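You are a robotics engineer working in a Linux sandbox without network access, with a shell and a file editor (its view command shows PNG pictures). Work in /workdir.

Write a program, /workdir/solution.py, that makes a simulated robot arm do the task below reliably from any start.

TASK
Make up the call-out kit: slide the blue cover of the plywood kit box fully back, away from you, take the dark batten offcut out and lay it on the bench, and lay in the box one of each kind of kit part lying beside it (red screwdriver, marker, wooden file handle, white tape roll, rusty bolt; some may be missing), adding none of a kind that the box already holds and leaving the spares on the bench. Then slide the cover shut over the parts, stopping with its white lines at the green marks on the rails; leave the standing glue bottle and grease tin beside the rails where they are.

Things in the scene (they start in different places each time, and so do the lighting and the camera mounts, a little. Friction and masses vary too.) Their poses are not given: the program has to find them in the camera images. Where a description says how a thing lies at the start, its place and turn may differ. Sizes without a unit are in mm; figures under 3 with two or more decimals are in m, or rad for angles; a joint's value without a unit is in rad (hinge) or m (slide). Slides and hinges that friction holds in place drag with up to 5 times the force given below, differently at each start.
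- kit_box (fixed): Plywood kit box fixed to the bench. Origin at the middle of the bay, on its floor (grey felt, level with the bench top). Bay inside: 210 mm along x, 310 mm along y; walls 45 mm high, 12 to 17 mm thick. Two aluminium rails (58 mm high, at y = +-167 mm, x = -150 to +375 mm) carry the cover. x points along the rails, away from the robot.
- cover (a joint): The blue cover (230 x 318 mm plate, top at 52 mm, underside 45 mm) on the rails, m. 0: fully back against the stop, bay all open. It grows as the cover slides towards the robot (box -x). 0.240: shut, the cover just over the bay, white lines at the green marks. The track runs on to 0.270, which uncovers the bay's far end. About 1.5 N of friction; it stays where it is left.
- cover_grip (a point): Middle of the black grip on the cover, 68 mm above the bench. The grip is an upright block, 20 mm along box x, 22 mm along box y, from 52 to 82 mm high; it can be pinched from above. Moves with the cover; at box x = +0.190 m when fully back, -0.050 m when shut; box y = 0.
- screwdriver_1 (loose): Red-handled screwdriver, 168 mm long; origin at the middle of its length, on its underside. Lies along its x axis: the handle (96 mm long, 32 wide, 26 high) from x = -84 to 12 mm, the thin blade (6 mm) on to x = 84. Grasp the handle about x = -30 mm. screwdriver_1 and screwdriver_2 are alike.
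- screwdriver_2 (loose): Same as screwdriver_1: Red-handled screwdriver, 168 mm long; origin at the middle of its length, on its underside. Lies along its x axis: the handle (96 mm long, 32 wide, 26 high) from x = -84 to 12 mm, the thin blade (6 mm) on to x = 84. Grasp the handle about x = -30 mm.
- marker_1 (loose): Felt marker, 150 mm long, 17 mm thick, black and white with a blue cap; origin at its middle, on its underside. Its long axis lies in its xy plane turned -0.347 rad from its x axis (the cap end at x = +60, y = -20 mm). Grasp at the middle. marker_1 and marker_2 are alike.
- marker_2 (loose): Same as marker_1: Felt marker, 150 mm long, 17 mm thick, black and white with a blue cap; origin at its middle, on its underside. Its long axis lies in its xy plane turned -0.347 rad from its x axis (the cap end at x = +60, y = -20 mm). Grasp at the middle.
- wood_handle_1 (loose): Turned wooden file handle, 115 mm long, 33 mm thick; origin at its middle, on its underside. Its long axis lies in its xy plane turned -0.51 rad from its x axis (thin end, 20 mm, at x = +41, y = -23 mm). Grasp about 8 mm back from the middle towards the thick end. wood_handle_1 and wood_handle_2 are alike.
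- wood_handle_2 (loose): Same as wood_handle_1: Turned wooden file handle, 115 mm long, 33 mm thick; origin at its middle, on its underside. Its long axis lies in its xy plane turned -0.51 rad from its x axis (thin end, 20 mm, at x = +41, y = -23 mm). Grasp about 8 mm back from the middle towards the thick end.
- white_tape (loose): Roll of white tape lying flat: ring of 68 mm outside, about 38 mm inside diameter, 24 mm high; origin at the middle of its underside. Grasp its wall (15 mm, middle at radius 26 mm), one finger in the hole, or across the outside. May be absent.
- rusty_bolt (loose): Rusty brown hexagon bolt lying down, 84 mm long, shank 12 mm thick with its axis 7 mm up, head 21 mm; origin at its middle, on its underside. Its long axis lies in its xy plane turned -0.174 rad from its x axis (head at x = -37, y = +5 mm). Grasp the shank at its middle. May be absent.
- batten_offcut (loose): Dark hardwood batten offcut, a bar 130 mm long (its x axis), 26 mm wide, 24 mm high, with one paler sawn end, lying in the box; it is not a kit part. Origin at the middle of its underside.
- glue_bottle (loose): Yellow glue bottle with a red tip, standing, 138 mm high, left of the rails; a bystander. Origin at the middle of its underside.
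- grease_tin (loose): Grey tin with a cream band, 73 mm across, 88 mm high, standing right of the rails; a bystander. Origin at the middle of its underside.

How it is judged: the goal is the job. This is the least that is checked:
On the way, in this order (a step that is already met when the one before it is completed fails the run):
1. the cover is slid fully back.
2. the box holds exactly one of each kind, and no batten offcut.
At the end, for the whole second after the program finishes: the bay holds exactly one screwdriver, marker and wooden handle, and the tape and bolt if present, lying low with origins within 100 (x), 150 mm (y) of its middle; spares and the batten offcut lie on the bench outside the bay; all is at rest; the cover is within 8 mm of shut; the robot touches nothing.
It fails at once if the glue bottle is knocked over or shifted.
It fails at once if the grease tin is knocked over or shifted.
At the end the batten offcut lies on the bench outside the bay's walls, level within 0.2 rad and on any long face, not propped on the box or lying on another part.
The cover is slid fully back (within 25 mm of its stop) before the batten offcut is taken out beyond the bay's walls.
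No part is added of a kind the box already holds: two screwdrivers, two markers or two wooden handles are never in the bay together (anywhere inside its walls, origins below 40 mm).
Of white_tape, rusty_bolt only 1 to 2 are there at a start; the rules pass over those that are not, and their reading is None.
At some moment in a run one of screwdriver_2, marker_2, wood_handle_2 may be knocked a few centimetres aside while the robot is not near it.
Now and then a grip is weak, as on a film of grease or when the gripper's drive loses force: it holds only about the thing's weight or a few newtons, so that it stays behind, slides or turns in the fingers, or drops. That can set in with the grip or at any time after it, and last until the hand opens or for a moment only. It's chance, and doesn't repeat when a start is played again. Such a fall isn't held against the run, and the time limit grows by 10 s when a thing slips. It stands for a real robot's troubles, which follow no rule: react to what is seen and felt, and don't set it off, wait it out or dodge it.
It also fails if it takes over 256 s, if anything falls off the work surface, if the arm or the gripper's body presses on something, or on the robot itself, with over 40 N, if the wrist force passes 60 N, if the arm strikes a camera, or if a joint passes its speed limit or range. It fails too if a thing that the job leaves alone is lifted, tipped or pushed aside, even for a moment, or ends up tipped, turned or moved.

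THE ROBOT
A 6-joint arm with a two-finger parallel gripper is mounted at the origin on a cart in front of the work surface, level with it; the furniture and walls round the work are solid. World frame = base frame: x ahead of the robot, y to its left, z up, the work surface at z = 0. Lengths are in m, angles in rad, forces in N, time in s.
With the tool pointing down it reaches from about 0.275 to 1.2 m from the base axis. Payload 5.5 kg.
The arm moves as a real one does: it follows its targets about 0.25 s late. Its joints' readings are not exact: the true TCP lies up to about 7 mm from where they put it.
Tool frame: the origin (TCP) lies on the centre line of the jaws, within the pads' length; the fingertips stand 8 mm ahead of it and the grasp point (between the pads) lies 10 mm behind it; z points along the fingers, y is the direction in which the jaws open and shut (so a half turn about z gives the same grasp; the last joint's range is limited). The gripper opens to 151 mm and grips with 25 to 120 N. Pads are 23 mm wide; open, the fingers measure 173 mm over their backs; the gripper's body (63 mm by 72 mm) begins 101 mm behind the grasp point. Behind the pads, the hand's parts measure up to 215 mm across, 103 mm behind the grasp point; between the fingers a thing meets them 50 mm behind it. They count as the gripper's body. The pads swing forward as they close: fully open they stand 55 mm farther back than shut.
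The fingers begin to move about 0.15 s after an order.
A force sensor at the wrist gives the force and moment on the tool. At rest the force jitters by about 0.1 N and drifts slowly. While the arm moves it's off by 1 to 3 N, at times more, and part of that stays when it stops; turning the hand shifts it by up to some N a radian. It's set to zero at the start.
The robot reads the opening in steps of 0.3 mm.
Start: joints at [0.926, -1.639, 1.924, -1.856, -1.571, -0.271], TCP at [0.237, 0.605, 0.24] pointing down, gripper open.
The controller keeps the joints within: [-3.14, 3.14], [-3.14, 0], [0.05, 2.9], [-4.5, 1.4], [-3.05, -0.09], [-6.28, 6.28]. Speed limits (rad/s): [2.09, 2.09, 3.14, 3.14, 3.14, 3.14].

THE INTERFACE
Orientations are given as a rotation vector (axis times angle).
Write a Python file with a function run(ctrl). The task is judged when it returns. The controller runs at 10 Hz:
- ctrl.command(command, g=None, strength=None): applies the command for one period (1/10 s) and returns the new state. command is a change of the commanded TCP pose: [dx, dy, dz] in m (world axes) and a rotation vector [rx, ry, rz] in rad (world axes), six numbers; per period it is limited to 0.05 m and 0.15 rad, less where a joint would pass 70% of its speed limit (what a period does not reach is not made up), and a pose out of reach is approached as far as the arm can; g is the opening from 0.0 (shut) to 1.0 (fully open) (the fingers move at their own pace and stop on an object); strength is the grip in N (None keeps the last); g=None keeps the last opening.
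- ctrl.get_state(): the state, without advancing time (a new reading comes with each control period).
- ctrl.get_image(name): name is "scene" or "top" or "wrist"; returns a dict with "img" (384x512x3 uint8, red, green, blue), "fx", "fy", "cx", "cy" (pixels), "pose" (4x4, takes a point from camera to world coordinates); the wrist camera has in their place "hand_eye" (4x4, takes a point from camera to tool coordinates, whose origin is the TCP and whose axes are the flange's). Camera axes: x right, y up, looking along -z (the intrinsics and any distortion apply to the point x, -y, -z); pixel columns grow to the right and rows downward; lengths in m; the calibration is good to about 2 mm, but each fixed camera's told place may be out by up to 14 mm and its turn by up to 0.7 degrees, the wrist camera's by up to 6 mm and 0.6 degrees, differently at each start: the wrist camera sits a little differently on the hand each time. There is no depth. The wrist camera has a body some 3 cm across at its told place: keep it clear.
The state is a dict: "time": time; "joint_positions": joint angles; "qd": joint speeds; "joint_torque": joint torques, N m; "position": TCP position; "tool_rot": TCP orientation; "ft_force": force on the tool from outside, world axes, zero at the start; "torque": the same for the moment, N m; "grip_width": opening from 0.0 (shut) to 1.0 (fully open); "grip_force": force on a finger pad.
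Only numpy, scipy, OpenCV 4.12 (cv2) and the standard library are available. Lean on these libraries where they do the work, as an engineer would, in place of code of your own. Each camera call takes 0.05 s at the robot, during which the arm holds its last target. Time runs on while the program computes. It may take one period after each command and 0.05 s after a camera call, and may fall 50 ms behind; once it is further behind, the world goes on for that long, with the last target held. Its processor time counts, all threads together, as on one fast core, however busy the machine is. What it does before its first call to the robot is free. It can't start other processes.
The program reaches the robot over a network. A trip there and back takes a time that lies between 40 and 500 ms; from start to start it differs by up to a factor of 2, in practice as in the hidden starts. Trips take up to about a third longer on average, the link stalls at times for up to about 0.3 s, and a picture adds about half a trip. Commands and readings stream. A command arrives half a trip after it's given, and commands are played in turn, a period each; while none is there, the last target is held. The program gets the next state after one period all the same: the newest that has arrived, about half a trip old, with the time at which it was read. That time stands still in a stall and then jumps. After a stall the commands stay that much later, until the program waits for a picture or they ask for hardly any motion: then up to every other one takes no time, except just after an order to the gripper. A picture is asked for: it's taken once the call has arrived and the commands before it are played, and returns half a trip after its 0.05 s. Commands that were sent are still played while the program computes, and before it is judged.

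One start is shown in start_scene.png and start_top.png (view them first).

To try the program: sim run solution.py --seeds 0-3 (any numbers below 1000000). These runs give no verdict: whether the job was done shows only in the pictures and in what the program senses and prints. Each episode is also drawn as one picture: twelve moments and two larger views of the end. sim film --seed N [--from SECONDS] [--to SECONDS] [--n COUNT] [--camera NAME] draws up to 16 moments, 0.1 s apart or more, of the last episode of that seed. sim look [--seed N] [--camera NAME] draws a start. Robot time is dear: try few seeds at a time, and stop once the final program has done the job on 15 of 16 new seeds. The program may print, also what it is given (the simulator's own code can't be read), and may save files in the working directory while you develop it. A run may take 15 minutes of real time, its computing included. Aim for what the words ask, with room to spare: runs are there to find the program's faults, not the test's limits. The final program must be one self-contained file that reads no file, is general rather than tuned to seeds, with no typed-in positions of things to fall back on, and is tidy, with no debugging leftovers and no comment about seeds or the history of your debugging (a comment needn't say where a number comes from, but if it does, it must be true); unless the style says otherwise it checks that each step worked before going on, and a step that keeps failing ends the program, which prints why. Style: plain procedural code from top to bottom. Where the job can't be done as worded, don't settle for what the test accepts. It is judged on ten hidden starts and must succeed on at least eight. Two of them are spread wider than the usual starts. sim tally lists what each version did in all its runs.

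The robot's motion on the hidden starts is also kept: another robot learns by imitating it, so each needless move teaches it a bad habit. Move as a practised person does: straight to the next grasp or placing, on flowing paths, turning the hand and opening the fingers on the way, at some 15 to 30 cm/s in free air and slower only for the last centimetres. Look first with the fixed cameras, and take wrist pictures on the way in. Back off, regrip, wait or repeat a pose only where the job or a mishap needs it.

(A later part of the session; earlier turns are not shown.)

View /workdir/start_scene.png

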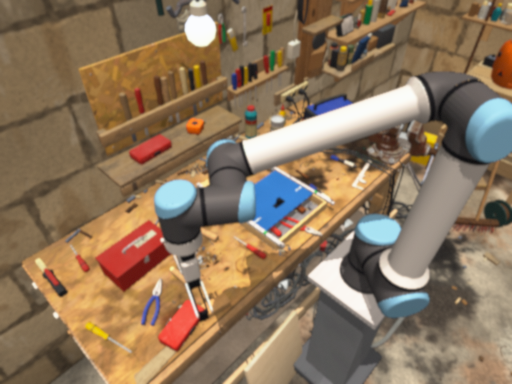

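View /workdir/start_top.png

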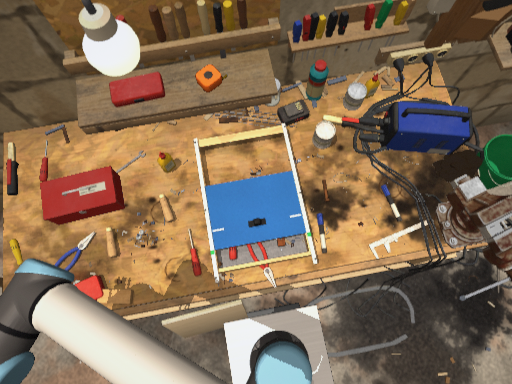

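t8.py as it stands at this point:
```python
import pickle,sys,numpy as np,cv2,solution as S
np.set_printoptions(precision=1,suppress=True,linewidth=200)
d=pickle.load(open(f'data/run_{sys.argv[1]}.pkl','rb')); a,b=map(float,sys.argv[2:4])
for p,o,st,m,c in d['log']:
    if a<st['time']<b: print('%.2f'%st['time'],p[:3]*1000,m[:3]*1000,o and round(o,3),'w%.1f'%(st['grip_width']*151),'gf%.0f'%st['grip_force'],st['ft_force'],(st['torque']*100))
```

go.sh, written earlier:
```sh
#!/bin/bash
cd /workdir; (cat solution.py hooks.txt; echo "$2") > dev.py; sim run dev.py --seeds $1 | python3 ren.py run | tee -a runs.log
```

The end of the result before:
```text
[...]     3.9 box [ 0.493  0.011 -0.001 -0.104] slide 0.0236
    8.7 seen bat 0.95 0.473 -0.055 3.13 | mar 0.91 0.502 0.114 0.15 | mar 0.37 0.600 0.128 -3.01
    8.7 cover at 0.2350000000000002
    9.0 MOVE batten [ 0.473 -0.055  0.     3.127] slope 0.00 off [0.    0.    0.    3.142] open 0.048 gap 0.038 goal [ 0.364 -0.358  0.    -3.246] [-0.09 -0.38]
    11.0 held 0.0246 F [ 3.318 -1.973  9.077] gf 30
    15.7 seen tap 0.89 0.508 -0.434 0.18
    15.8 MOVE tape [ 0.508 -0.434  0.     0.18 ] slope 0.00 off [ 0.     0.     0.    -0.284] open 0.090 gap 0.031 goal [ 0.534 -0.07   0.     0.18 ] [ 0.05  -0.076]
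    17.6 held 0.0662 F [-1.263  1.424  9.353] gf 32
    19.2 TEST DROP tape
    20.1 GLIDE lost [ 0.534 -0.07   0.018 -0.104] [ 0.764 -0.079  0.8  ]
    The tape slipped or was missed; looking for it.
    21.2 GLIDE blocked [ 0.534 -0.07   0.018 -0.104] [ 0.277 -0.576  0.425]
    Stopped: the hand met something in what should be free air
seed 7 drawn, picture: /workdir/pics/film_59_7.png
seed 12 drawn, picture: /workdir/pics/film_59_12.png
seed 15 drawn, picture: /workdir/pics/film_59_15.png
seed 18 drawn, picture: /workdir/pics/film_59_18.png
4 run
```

```bash
cd /workdir && cat -n solution.py | sed -n 1,520p
```

```bash
cd /workdir && cat -n solution.py | sed -n 520,1100p
```

```bash
cd /workdir && cat hooks.txt go.sh; cat t8.py t13.py; python3 t8.py 18 18 23; sim tally
```

```text
     1	"""Make up the call-out kit: open the box, take the batten out, add the missing parts, shut it.
     2	
     3	The top camera gives the layout; the wrist camera, calibrated on the fingertips and on the
     4	cover, gives every grasp.  The arm is stiff, so heights and clearances come from vision and the
     5	force sensor is only a guard.  Poses are (x, y, z, yaw) with the bench top at z = 0.
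     6	"""
     7	import cv2
     8	import numpy as np
     9	from scipy.optimize import least_squares, linear_sum_assignment
    10	from scipy.spatial.transform import Rotation
    11	
    12	# ---------------------------------------------------------------- the hand and its motion
    13	MAX_OPENING = 0.151
    14	FINGER_LINK = 0.080          # the pads swing on links of this length
    15	TIP_REACH = 0.0105           # the shut fingertips touch things this far below the TCP
    16	SAG = 0.005                  # droop of the arm per metre of reach
    17	GRIP_FORCE = 30.0
    18	PAD_GIVE = 0.003             # a gripped thing reads this much narrower than it is
    19	RELEASE_GAP = 0.004          # each pad draws back this far to let go
    20	FORCE_GUARD = 22.0
    21	PERIOD = 0.1
    22	SPEED, ACCELERATION = 0.28, 0.7
    23	TURN_RADIUS = 0.25           # a radian of hand turn counts as this much path
    24	CREEP_SPEED = 0.004          # slow enough to stop against something rigid
    25	MIN_REACH = 0.30
    26	SHELF_X, SHELF_END_Y = 0.815, -0.15      # keep-out: the shelf that overhangs the back of the bench
    27	CAMERA = np.array([(0.085, -0.021)])     # the wrist camera, seen from above the hand
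    28	CARRY_Z, LOOK_Z, BAY_LOOK_Z = 0.135, 0.19, 0.26
    29	LOOK_BACK = 0.045            # the clear half of the wrist picture lies this far ahead of the TCP
    30	DROP = 0.0015                # a thing is let go this far above its bed
    31	LEVELS = (0.0, 0.025, 0.05)  # heights at which a dropped thing is looked for
    32	TRIES = 5
    33	
    34	# ---------------------------------------------------------------- the box, in its own frame
    35	BAY = np.array([0.105, 0.155])
    36	WALL_TOP, COVER_TOP, RAIL_TOP = 0.045, 0.052, 0.058
    37	RAIL_Y = 0.167
    38	COVER_HALF = np.array([0.115, 0.159])
    39	COVER_TRAVEL = 0.240         # box x of the cover's middle when fully back; 0 when shut
    40	GRIP_X = -0.050              # grip and white lines on the cover, green marks on the rails
    41	PUSH_Z = 0.077               # high on the grip, so that the wrist camera passes over the shelf
    42	PUSH_OFFSET = 0.0225         # TCP to the grip's middle while the shut fingers push it
    43	STOP_GAP = 0.003             # the cover is brought this near to its rigid stop
    44	
    45	# ---------------------------------------------------------------- the loose things
    46	# bands: (from, to, half width at from, half width at to, colour, weight), mm along the axis
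    47	# anchor: (colour, its places along the axis, its radius); outline: the outline's share of a match
    48	# sure: least match that counts; grasp: place along the axis; tip: fingertip height at the grasp
    49	KINDS = {
    50	    "screwdriver": dict(
    51	        bands=[(-83, -50, 13, 13, "red", 0.35), (-50, 12, 13, 9.5, "red", 0.45),
    52	               (14, 84, 3, 3, "white", 0.2)],
    53	        anchor=("red", (-0.07, -0.045, -0.02, 0.0), 0.010), outline=0.2, sure=0.55, count=2,
    54	        seen_z=0.013, height=0.026, width=0.026, grasp=-0.032, leeway=0.012, tip=0.004, ease=0.0017),
    55	    "marker": dict(
    56	        bands=[(30, 71, 10, 10, "blue", 0.45), (-5, 30, 8.5, 8.5, "black", 0.2),
    57	               (-57, -5, 9, 9, "white", 0.27), (-71, -57, 8.5, 8.5, "black", 0.08)],
    58	        anchor=("blue", (0.042, 0.058), 0.008), outline=0.2, sure=0.42, count=2,
    59	        seen_z=0.009, height=0.020, width=0.018, grasp=0.0, leeway=0.024, tip=0.003, ease=0.0017),
    60	    "tape": dict(
    61	        bands=[],
    62	        anchor=("white", (0.0275,), 0.006), outline=0.3, sure=0.62, count=1,
    63	        seen_z=0.023, height=0.024, width=0.068, grasp=0.0, leeway=0.0, tip=0.005, ease=0.0011),
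    64	    "batten": dict(
    65	        bands=[(-65, 65, 13, 13, "rust", 1.0)],
    66	        anchor=("rust", (-0.05, -0.025, 0.0), 0.010), outline=0.2, sure=0.5, count=1,
    67	        seen_z=0.018, height=0.024, width=0.026, length=0.130, grasp=0.0, leeway=0.036, tip=0.005, ease=0.0012),
    68	    "handle": dict(
    69	        bands=[(41, 54, 10, 10, "brass", 0.6), (18, 41, 13, 12.5, "wood", 0.1),
    70	               (-30, 18, 16, 13, "wood", 0.2), (-52, -30, 16, 16, "wood", 0.1)],
    71	        anchor=("brass", (0.0475,), 0.006), outline=0.55, sure=0.6, count=2,
    72	        seen_z=0.0165, height=0.033, width=0.033, grasp=-0.010, leeway=0.015, tip=0.006, ease=0.0016),
    73	    "bolt": dict(
    74	        bands=[(-33, 42, 6, 6, "rust", 0.85), (-42, -33, 10, 10, "rust", 0.15)],
    75	        anchor=("rust", (-0.035, -0.018, 0.0, 0.018, 0.035), 0.006), outline=0.2, sure=0.47,
    76	        count=1, seen_z=0.007, height=0.020, width=0.012, length=0.084, grasp=-0.003, leeway=0.012, tip=0.0025, ease=0.0017),
    77	}
    78	KIT = ("tape", "bolt", "screwdriver", "handle", "marker")     # in the order of packing
    79	LAYERS = ("red", "rust", "blue", "white", "black", "brass", "wood", "edge_cos", "edge_sin")
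    80	
    81	
    82	# ================================================================ geometry
    83	def rigid(shift, rotvec=(0, 0, 0)):
    84	    frame = np.eye(4)
    85	    frame[:3, :3] = Rotation.from_rotvec(rotvec).as_matrix()
    86	    frame[:3, 3] = shift
    87	    return frame
    88	
    89	
    90	def frame_of(pose):
    91	    return rigid(pose[:3], (0, 0, pose[3]))
    92	
    93	
    94	def transform(frame, points):
    95	    return np.asarray(points) @ frame[:3, :3].T + frame[:3, 3]
    96	
    97	
    98	def compose(pose, local):
    99	    """World pose(s) of (x, y, z, yaw) given in the frame of a pose."""
   100	    local = np.asarray(local, float)
   101	    return np.concatenate([transform(frame_of(pose), local[..., :3]), local[..., 3:] + pose[3]], -1)
   102	
   103	
   104	def in_frame(pose, xy):
   105	    """World (x, y) seen from the frame of a pose."""
   106	    return (np.asarray(xy)[..., :2] - pose[:2]) @ frame_of(pose)[:2, :2]
   107	
   108	
   109	def spread_out(poses, points):
   110	    """World (x, y) of each local point for each pose: poses x points x 2."""
   111	    cos, sin = np.cos(poses[:, 3:]), np.sin(poses[:, 3:])
   112	    x, y = points[:, 0], points[:, 1]
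   113	    return np.stack([poses[:, :1] + cos * x - sin * y, poses[:, 1:2] + sin * x + cos * y], -1)
   114	
   115	
   116	def pose_grid(xs, ys, yaws):
   117	    return np.stack(np.meshgrid(xs, ys, [0.0], yaws), -1).reshape(-1, 4)
   118	
   119	
   120	def at_height(pose, z):
   121	    return np.array([pose[0], pose[1], z, pose[3]])
   122	
   123	
   124	def wrap(angle):
   125	    return (angle + np.pi) % (2 * np.pi) - np.pi
   126	
   127	
   128	def ramp(value, zero, one):
   129	    return np.clip((value - zero) / (one - zero), 0, 1)
   130	
   131	
   132	def project(view, points):
   133	    local = (points - view["pose"][:3, 3]) @ view["pose"][:3, :3]
   134	    depth = np.maximum(-local[..., 2], 1e-3)
   135	    return np.stack([view["cx"] + view["fx"] * local[..., 0] / depth,
   136	                     view["cy"] - view["fy"] * local[..., 1] / depth], -1)
   137	
   138	
   139	def unproject(view, pixels, z):
   140	    """World (x, y) where the pixels' rays meet the level z."""
   141	    u, v = np.asarray(pixels, float).reshape(-1, 2).T
   142	    rays = np.c_[(u - view["cx"]) / view["fx"], (view["cy"] - v) / view["fy"], -np.ones(len(u))]
   143	    rays = rays @ view["pose"][:3, :3].T
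   144	    eye = view["pose"][:3, 3]
   145	    return eye[:2] + rays[:, :2] * (z - eye[2]) / rays[:, 2:]
   146	
   147	
   148	def sample(image, pixels):
   149	    return cv2.remap(image, pixels.astype(np.float32), None, cv2.INTER_LINEAR,
   150	                     borderMode=cv2.BORDER_REPLICATE)
   151	
   152	
   153	def setback(opening):
   154	    """How much higher the fingertips stand at this opening than when shut."""
   155	    return FINGER_LINK - np.sqrt(FINGER_LINK ** 2 - opening ** 2 / 4)
   156	
   157	
   158	# ================================================================ seeing the fingers and the box
   159	def edge(start, end, outward, count):
   160	    """Points along a level edge, each paired with a point just outside it."""
   161	    points = np.linspace(start, end, count)
   162	    return np.stack([points, points + 1e-3 * np.array(outward)], 1)
   163	
   164	
   165	def fit_edges(view, image, edges, guess, doubt, reaches, contrast):
   166	    """Pose that lays the edges on falls in the image, and the share of edge points that agree."""
   167	    pose = guess
   168	    for reach in reaches:
   169	        frame = frame_of(pose)
   170	        pixels = project(view, transform(frame, edges))
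   171	        ahead = edges[:, 0] + np.cross(edges[:, 1] - edges[:, 0], (0, 0, 1))
   172	        normal = (project(view, transform(frame, ahead)) - pixels[:, 0])[:, ::-1] * (1, -1)
   173	        outward = np.sign(np.sum(normal * (pixels[:, 1] - pixels[:, 0]), 1))
   174	        normal *= (outward / np.linalg.norm(normal, axis=1))[:, None]
   175	        steps = np.arange(-reach, reach + 0.1, 0.25)
   176	        line = pixels[:, :1] + steps[:, None] * normal[:, None]
   177	        fall = sample(image, line - normal[:, None]) - sample(image, line + normal[:, None])
   178	        near_peak = np.abs(steps - steps[fall.argmax(1), None]) < 2
   179	        weight = np.maximum(fall - 0.6 * fall.max(1, keepdims=True), 0) * near_peak + 1e-9
   180	        found = pixels[:, 0] + normal * (weight @ steps / weight.sum(1))[:, None]
   181	        inside = np.all((found > 2) & (found < np.array(image.shape[::-1]) - 3), 1)
   182	        used = inside & (fall.max(1) > contrast)
   183	
   184	        def misfit(trial):
   185	            error = project(view, transform(frame_of(trial), edges[used, 0])) - found[used]
   186	            return np.r_[np.sum(error * normal[used], 1), (trial - guess) / doubt]
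   187	
   188	        fit = least_squares(misfit, pose, loss="cauchy", f_scale=reach / 8, x_scale=doubt)
   189	        pose = fit.x
   190	    return pose, np.sum(np.abs(fit.fun[:-4]) < 1) / max(inside.sum(), 1)
   191	
   192	
   193	def calibrate_hand_eye(picture, opening):
   194	    """The wrist camera's place on the hand, from the outline of the wide-open fingertips."""
   195	    tip, edges = -0.0463, []
   196	    for side in (-1, 1):
   197	        face = side * opening / 2
   198	        edges.append(edge((-0.008, face, tip), (0.008, face, tip), (0, -side, 0), 12))
   199	        edges.append(edge((0.0115, face + side * 0.005, tip), (0.0115, face + side * 0.009, tip),
   200	                          (1, 0, 0), 5))
   201	    view, edges = dict(picture, pose=picture["hand_eye"]), np.concatenate(edges)
   202	    doubt = np.array([0.01, 0.01, 0.01, 0.005])
   203	    shade = picture["img"].astype(np.float32).mean(2)
   204	    smooth = cv2.GaussianBlur(shade, None, 0.8)
   205	    # clipped at first, so that only the border of the blackest thing about makes an edge
   206	    above_black = np.clip(smooth - cv2.erode(smooth, np.ones((25, 25))), 0, 35)
   207	    error, _ = fit_edges(view, -above_black, edges, np.zeros(4), doubt, (22, 8), 8)
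   208	    error, agreed = fit_edges(view, -shade, edges, error, doubt, (3, 2), 8)
   209	    if agreed < 0.7:
   210	        raise RuntimeError("the fingertips cannot be made out in the wrist picture")
   211	    return np.linalg.inv(frame_of(error)) @ picture["hand_eye"]
   212	
   213	
   214	def guess_cover(view):
   215	    """Rough pose of the cover: the blue patch most like it in size."""
   216	    red, green, blue = cv2.split(np.log(view["img"].astype(np.float32) + 6))
   217	    mask = ((green - red > 0.2) & (blue - green > 0.2)).astype(np.uint8)
   218	    fits = []
   219	    for contour in cv2.findContours(mask, cv2.RETR_EXTERNAL, cv2.CHAIN_APPROX_SIMPLE)[0]:
   220	        centre, size, angle = cv2.minAreaRect(unproject(view, contour, COVER_TOP).astype(np.float32))
   221	        yaw = wrap(2 * np.radians(angle + 90 * (size[0] > size[1]))) / 2
   222	        fits.append((np.abs(np.sort(size) - 2 * COVER_HALF).sum(), *centre, 0.0, yaw))
   223	    if not fits or min(fits)[0] > 0.1:
   224	        raise RuntimeError("the blue cover is not in the top picture")
   225	    return np.array(min(fits)[1:])
   226	
   227	
   228	def measure_box(view, cover, height_doubt, reaches):
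   229	    """Pose of the box, and box x of the cover's middle, from the cover's edges and the green marks."""
   230	    x, y = COVER_HALF
   231	    edges = []
   232	    for side in (-1, 1):
   233	        edges.append(edge((-0.1, side * y, COVER_TOP), (0.1, side * y, COVER_TOP), (0, side, 0), 35))
   234	        edges.append(edge((side * x, -0.14, COVER_TOP), (side * x, 0.14, COVER_TOP), (side, 0, 0), 20))
   235	    red, green, blue = cv2.split(view["img"].astype(np.float32))
   236	    edges, doubt = np.concatenate(edges), np.array([0.05, 0.05, height_doubt, 0.1])
   237	    # clipped at first, so that shadows on the cover make no edges
   238	    cover, _ = fit_edges(view, np.clip(blue - red, 0, 35), edges, cover, doubt, reaches, 15)
   239	    cover, agreed = fit_edges(view, blue - red, edges, cover, doubt, (2,), 25)
   240	    xs = np.arange(GRIP_X - COVER_TRAVEL - 0.03, GRIP_X + 0.05, 0.001)
   241	    rails = [[(along, side * RAIL_Y, RAIL_TOP) for along in xs] for side in (-1, 1)]
   242	    greenness = sample(green - np.maximum(red, blue), project(view, transform(frame_of(cover), rails)))
   243	    greenness = greenness[greenness.max(1) > 20]
   244	    if agreed < 0.5 or not len(greenness):
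   245	        raise RuntimeError("the cover's edges or the green marks cannot be made out")
   246	    weight = np.maximum(greenness - 0.4 * greenness.max(1, keepdims=True), 0)
   247	    slide = GRIP_X - np.mean(weight @ xs / weight.sum(1))
   248	    return compose(cover, (-slide, 0, 0, 0)), slide
   249	
   250	
   251	def cover_seen_at(view, box):
   252	    """Box x of the cover's middle if its near edge is in the picture, else None."""
   253	    xs = np.arange(-0.14, COVER_TRAVEL - COVER_HALF[0] + 0.01, 0.001)
   254	    lines = [[(x, y, COVER_TOP) for x in xs] for y in np.linspace(-0.14, 0.14, 15)]
   255	    pixels = project(view, transform(frame_of(box), lines))
   256	    red, green, blue = cv2.split(view["img"].astype(np.float32))
   257	    covered = (sample(blue - red, pixels) > 30).mean(0) > 0.6
   258	    return xs[covered.argmax()] + COVER_HALF[0] if covered.any() else None
   259	
   260	
   261	# ================================================================ seeing the loose things
< truncated lines 262-282 >
...  282	            if colour != "wood" and colour not in next_colours:
   283	                beyond = [(s + way * gap, h * k) for gap in (3, 7) for k in (-0.5, 0.5)]
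   284	                patches.append((beyond, colour, -min(0.12, 0.3 * weight)))
   285	            if not next_colours:
   286	                rim += [(s, h * k, 0) for k in (-0.4, 0.4)]
   287	    rows = np.array([(x, y, LAYERS.index(colour), weight / len(points))
   288	                     for points, colour, weight in patches for x, y in points])
   289	    rim = np.array(rim)
   290	    edge_layers = np.repeat([LAYERS.index("edge_cos"), LAYERS.index("edge_sin")], len(rim))
   291	    return dict(points=np.r_[rows[:, :2], rim[:, :2], rim[:, :2]] / 1000,
   292	                layer=np.r_[rows[:, 2], edge_layers], weight=rows[:, 3], normal=rim[:, 2])
   293	
   294	
   295	TEMPLATES = {kind: make_template(kind) for kind in KINDS}
   296	
   297	
   298	def with_layers(view, box, shrink=1):
   299	    """The view with a map per colour, judged against the bench and the felt, and of edge directions."""
   300	    image = cv2.resize(view["img"].astype(np.float32), None, fx=1 / shrink, fy=1 / shrink,
   301	                       interpolation=cv2.INTER_AREA)
   302	    view = dict(pose=view["pose"], fx=view["fx"] / shrink, fy=view["fy"] / shrink,
   303	                cx=(view["cx"] + 0.5) / shrink - 0.5, cy=(view["cy"] + 0.5) / shrink - 0.5,
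   304	                rows=view.get("rows", len(view["img"]) - 1) / shrink)
   305	    veil = 0.8 * np.percentile(image[::2, ::2], 1)      # glare lifts the blacks and pales every colour
   306	    red, light, blue = cv2.split(np.log(np.maximum(image - veil, 0) + 14))
   307	    redness, yellowness = red - light, light - blue
   308	    bench = cv2.inRange(cv2.merge([redness, yellowness, image[..., 0]]), (0.15, 0.3, 90), (0.48, 0.75, 250)) > 0
   309	    if bench.sum() < 50:
   310	        raise RuntimeError("the bench top is not in the picture")
   311	    redder, yellower, lighter = (x - np.median(x[bench]) for x in (redness, yellowness, light))
   312	    grey = ramp(redder + yellower, -0.18, -0.42) * ramp(yellowness, -0.35, -0.2)
   313	    window = int(0.06 * view["fx"] / view["pose"][2, 3]) | 1
   314	    felt = cv2.medianBlur((image[..., 1] * (grey > 0.7)).astype(np.uint8), window).astype(np.float32)
   315	    over_felt = light - np.log(np.maximum(felt - veil, 0) + 14)
   316	    shades = cv2.merge([light, 2 * redness, 2 * yellowness])
   317	    du, dv = cv2.Scharr(shades, -1, 1, 0, scale=1 / 32), cv2.Scharr(shades, -1, 0, 1, scale=1 / 32)
   318	    uu, vv, uv = (cv2.transform(x, np.ones((1, 3))) for x in (du * du, dv * dv, du * dv))
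   319	    strength = uu + vv + 0.05 ** 2
   320	    layers = dict(
   321	        red=ramp(redness, 0.45, 0.7) * ramp(redness - yellowness, 0.3, 0.55),
   322	        rust=(ramp(redder + 0.1 * (over_felt < -0.15), 0.03, 0.13) * ramp(redness - yellowness, 0.5, 0.3)
   323	              * ramp(yellowness, 0.15, 0.3) * ramp(lighter, 0.2, -0.1)),
   324	        blue=ramp(yellowness, -0.05, -0.3) * ramp(redness, -0.45, -0.25),
   325	        white=grey * ramp(lighter, -0.5, 0.35) * ramp(over_felt, 0.04, 0.2),
   326	        black=grey * ramp(lighter, -0.1, -0.6),
   327	        brass=np.where(image[..., 0] > 252,      # overexposed wood loses its redness too
   328	                       ramp(image[..., 1], 232, 250) * ramp(yellowness, 0.05, 0.15),
   329	                       ramp(redder, -0.04, -0.18) * ramp(redness, -0.12, -0.04) * ramp(yellowness, 0.12, 0.28)
   330	                       * ramp(lighter, -0.8, -0.2)),
   331	        wood=(ramp(redness, -0.02, 0.08) * ramp(redder, 0.14, 0.06) * ramp(yellowness, 0.22, 0.35)
   332	              * ramp(yellower, 0.1, 0.0) * ramp(lighter, -1.0, -0.1)),
   333	        edge_cos=(uu - vv) / strength,
   334	        edge_sin=2 * uv / strength)
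   335	    for x in (-0.111, 0.111):
   336	        # the plywood's bright edges have the colour of the handle's ferrule
   337	        top = [(x + dx, y, WALL_TOP) for dx, y in ((-0.009, -0.17), (0.009, -0.17), (0.009, 0.17), (-0.009, 0.17))]
   338	        cv2.fillConvexPoly(layers["brass"], project(view, transform(frame_of(box), top)).round().astype(np.int32), 0)
   339	    return dict(view, layers=np.stack([layers[name] for name in LAYERS]), redder=redder, yellower=yellower,
   340	                pale=grey * ramp(lighter, -0.5, 0.35))
   341	
   342	
   343	def match(view, kind, poses):
   344	    """How well the kind fits the picture at each pose (all on one level), from about 0 to 1."""
   345	    template, spec = TEMPLATES[kind], KINDS[kind]
   346	    lens = np.array([[view["fx"], 0, -view["cx"]], [0, -view["fy"], -view["cy"]], [0, 0, -1]])
   347	    camera = lens @ np.linalg.inv(view["pose"])[:3]
   348	    plane = np.c_[camera[:, :2], camera[:, 3] + camera[:, 2] * (poses[0, 2] + spec["seen_z"])]
   349	    xy = spread_out(poses.astype(np.float32), np.r_[template["points"], [(0, 0), (0.01, 0)]].astype(np.float32))
   350	    pixels = cv2.perspectiveTransform(xy, plane)
   351	    du, dv = (pixels[:, -1] - pixels[:, -2]).T
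   352	    u, v = pixels[:, :-2, 0], pixels[:, :-2, 1]
   353	    _, height, width = view["layers"].shape
   354	    seen = (u > 0) & (u < width - 1) & (v > 0) & (v < view["rows"])
   355	    rows = v + (template["layer"] * height).astype(np.float32)
   356	    values = cv2.remap(view["layers"].reshape(-1, width), u, rows, cv2.INTER_LINEAR) * seen
   357	    count = len(template["weight"])
   358	    edge_cos, edge_sin = np.split(values[:, count:], 2, axis=1)
   359	    normal = 2 * (np.arctan2(dv, du)[:, None] - template["normal"].astype(np.float32))
   360	    outline = np.mean(edge_cos * np.cos(normal) + edge_sin * np.sin(normal), 1)
   361	    return (1 - spec["outline"]) * values[:, :count] @ template["weight"] + spec["outline"] * outline
   362	
   363	
   364	def candidates(view, kind, allowed, level):
   365	    """Poses and matches: the kind is swung about each blob of its anchor colour, then refined."""
   366	    colour, places, radius = KINDS[kind]["anchor"]
   367	    layer = view["layers"][LAYERS.index(colour)]
   368	    sigma = 0.7 * radius * view["fx"] / view["pose"][2, 3]
   369	    blobs = cv2.GaussianBlur(layer, None, sigma) - cv2.GaussianBlur(layer, None, 3 * sigma)
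   370	    v, u = np.nonzero((blobs >= cv2.dilate(blobs, np.ones((5, 5)))) & (blobs > 0.04))
   371	    xy = unproject(view, np.c_[u, v], level + KINDS[kind]["seen_z"])
   372	    keep = np.flatnonzero(allowed(xy) & (v < view["rows"]))
   373	    keep = keep[np.argsort(-blobs[v, u][keep])[:24]]
   374	    if not len(keep):
   375	        return []
   376	    spokes = np.array([(-s * np.cos(angle), -s * np.sin(angle), 0, angle)
   377	                       for angle in np.arange(-10, 30) * np.pi / 20 for s in places])
   378	    trials = np.c_[xy[keep], np.full((len(keep), 2), (level, 0))][:, None] + spokes
   379	    trials = trials.reshape(2 * len(keep), -1, 4)      # either way round competes on its own
   380	    nudges = pose_grid(*[(-1, 0, 1)] * 3) * (0.0015, 0.0006, 0, 0.015)
   381	    for size in (6, 4, 3, 2, 1.5, 1, 0.5, 0):
   382	        scores = match(view, kind, trials.reshape(-1, 4)).reshape(len(trials), -1)
   383	        order = np.argsort(-scores.max(1))[:12]
   384	        best = trials[order, scores.argmax(1)[order]]
   385	        trials = best[:, None] + size * nudges
   386	        trials[..., :2] = spread_out(best, size * nudges)
   387	    return [dict(kind=kind, pose=pose, match=score) for pose, score in zip(best, scores.max(1)[order])]
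   388	
   389	
   390	def along_sight(view, thing, level):
   391	    """The pose at which a sighted thing would look the same if it lay at another level."""
   392	    eye, seen_z = view["pose"][:3, 3], KINDS[thing["kind"]]["seen_z"]
   393	    ray = thing["pose"][:3] + (0, 0, seen_z) - eye
   394	    return np.r_[(eye + ray * (level + seen_z - eye[2]) / ray[2])[:2], level, thing["pose"][3]]
   395	
   396	
   397	def find_things(view, kinds, allowed, levels=(0.0,), expected=()):
   398	    """Things of these kinds where allowed(xy) holds; of two claims on one spot the surer stands."""
   399	    claims = [thing for kind in kinds for level in levels for thing in candidates(view, kind, allowed, level)
   400	              if thing["match"] > KINDS[kind]["sure"] * (0.8 if kind in expected else 1) + 2 * level
   401	              and allowed(thing["pose"][None, :2])[0]]
   402	    things, taken = [], []
   403	    for thing in sorted(claims, key=lambda claim: -claim["match"]):
   404	        room = sum(other["kind"] == thing["kind"] for other in things) < KINDS[thing["kind"]]["count"]
   405	        discs = discs_of(dict(thing, pose=along_sight(view, thing, 0.0)))
   406	        if room and not any(overlap(discs, other) for other in taken):
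   407	            things.append(thing)
   408	            taken.append(discs)
   409	    return things
   410	
   411	
   412	def find_clutter(view, box):
   413	    """Discs (x, y, radius, height) over the glue bottle, the tin, bulky things and flat litter."""
   414	    def solid(mask, least):
   415	        size = round(least * view["fx"] / view["pose"][2, 3])
   416	        return cv2.morphologyEx(mask.astype(np.uint8), cv2.MORPH_OPEN,
   417	                                cv2.getStructuringElement(cv2.MORPH_ELLIPSE, (size, size)))
   418	
   419	    discs = []
   420	    for mask, level, tiers in (
   421	            (solid(view["yellower"] > 0.45, 0.015), 0.055, ((0.032, 0.112), (0.018, 0.138))),
   422	            (solid(view["pale"] > 0.5, 0.045), 0.088, ((0.040, 0.088),))):
   423	        centres = unproject(view, cv2.connectedComponentsWithStats(mask)[3][1:], level)
   424	        discs += [(*xy, *tier) for xy in centres for tier in tiers]
   425	    bulky = solid((view["redder"] > 0.25) | (view["yellower"] < -0.75), 0.04)
   426	    for contour in cv2.findContours(bulky, cv2.RETR_EXTERNAL, cv2.CHAIN_APPROX_SIMPLE)[0]:
   427	        cv2.fillConvexPoly(bulky, cv2.convexHull(contour), 1)
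   428	    foreign = ((np.abs(view["redder"]) > 0.2) | (view["yellower"] < -0.3)).astype(np.uint8)
   429	    for mask, radius, height in ((bulky, 0.008, 0.10), (cv2.medianBlur(foreign, 5), 0.004, 0.0)):
   430	        points = unproject(view, 3 * np.argwhere(mask[::3, ::3])[:, ::-1], 0.0)
   431	        discs += [(*xy, radius, height) for xy in points]
   432	    discs = np.array(discs).reshape(-1, 4)
   433	    x, y = np.abs(in_frame(box, discs)).T
   434	    return discs[(x < 0.4) & (y > RAIL_Y + 0.03) & (y < 0.7)]
   435	
   436	
   437	def free_track(view, box):
   438	    """Box x up to which the cover's middle can go before it reaches the foot of anything dark."""
   439	    xs, ys = np.arange(0.25, 0.362, 0.002), np.arange(-0.156, 0.157, 0.002)
   440	    floor = np.stack(np.meshgrid(xs, ys, [0.0], indexing="ij"), -1)[:, :, 0]
   441	    black = sample(view["layers"][LAYERS.index("black")], project(view, transform(frame_of(box), floor)))
   442	    solid = cv2.morphologyEx((black > 0.5).astype(np.uint8), cv2.MORPH_OPEN, np.ones((5, 4)),
   443	                             borderValue=0)
   444	    return np.min(xs[solid.any(1)], initial=1.0) - COVER_HALF[0]
   445	
   446	
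   447	# ================================================================ room to work
   448	def make_body(kind):
   449	    """Discs (x, y, radius) that cover a kind, seen from above."""
   450	    if kind == "tape":
   451	        return np.array([(0, 0, 0.034)])
   452	    discs = []
   453	    for start, end, half0, half1, _, _ in KINDS[kind]["bands"]:
   454	        inset = min(half0, half1, (end - start) / 2) * 0.7
   455	        count = 2 + int((end - start) / 14)
   456	        discs += [(s, 0, h + 1) for s, h in np.linspace((start + inset, half0), (end - inset, half1), count)]
   457	    return np.array(discs) / 1000
   458	
   459	
   460	BODIES = {kind: make_body(kind) for kind in KINDS}
   461	
   462	
   463	def discs_of(thing):
   464	    """World discs (x, y, radius, height) of a loose thing."""
   465	    body = BODIES[thing["kind"]]
   466	    top = thing["pose"][2] + KINDS[thing["kind"]]["height"]
   467	    return np.c_[spread_out(thing["pose"][None], body)[0], body[:, 2], np.full(len(body), top)]
   468	
   469	
   470	def overlap(a, b):
   471	    """Whether a good part of one chain of discs lies within the other."""
   472	    within = np.linalg.norm(a[:, None, :2] - b[:, :2], axis=2) < np.maximum(a[:, 2:3], b[:, 2])
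   473	    return max(within.any(0).mean(), within.any(1).mean()) > 0.4
   474	
   475	
   476	def box_discs(box):
   477	    discs = []
   478	    for side in (-1, 1):
   479	        discs += [(x, side * RAIL_Y, 0.007, RAIL_TOP) for x in np.arange(-0.145, 0.375, 0.005)]
   480	        discs += [(x, side * 0.162, 0.007, WALL_TOP) for x in np.arange(-0.11, 0.111, 0.005)]
   481	        discs += [(side * 0.112, y, 0.007, WALL_TOP) for y in np.arange(-0.16, 0.161, 0.005)]
   482	    discs = np.array(discs)
   483	    return np.c_[spread_out(box[None], discs)[0], discs[:, 2:]]
   484	
   485	
   486	def all_but(world, *things):
   487	    return [other for other in world["things"] if not any(other is thing for thing in things)]
   488	
   489	
   490	def obstacles(world, things):
   491	    ys = np.arange(-0.155, 0.156, 0.005)
   492	    cover_edge = compose(world["box"], pose_grid([world["slide"] - COVER_HALF[0] + 0.007], ys, [0.0]))
   493	    cover_edge[:, 2:] = 0.007, COVER_TOP
   494	    return np.concatenate([world["walls"], world["standing"], cover_edge, *map(discs_of, things)])
   495	
   496	
   497	def hand_shape(kind, opening):
   498	    """Discs (x, y, radius, underside) of the fingers, knuckles and palm, about the TCP."""
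   499	    half, discs = opening / 2, []
   500	    for along in (-1, 1):
   501	        for side in (-1, 1):
   502	            discs += [(along * 0.007, side * (half + 0.0055), 0.0055, KINDS[kind]["tip"]),
   503	                      (along * 0.006, side * (half + 0.014), 0.011, 0.036),
   504	                      (along * 0.008, side * (half + 0.020), 0.014, 0.062),
   505	                      (along * 0.012, side * 0.017, 0.025, 0.117 - setback(opening))]
   506	    return np.array(discs)
   507	
   508	
   509	def held_shape(kind, grasp):
   510	    """Discs of a thing and of the hand that lets go of it, in the thing's frame."""
   511	    hand = hand_shape(kind, grasp["width"] + 2 * RELEASE_GAP)
   512	    hand[:, :2] = spread_out(grasp["offset"][None], hand)[0]
   513	    return np.r_[np.c_[BODIES[kind], np.zeros(len(BODIES[kind]))], hand]
   514	
   515	
   516	def clearance(poses, shape, discs):
   517	    """Least gap between the shape at each pose and those discs that reach up to it."""
   518	    cell = 0.002
   519	    points = spread_out(poses, shape)
   520	    corner = points.min((0, 1)) - 0.09
```

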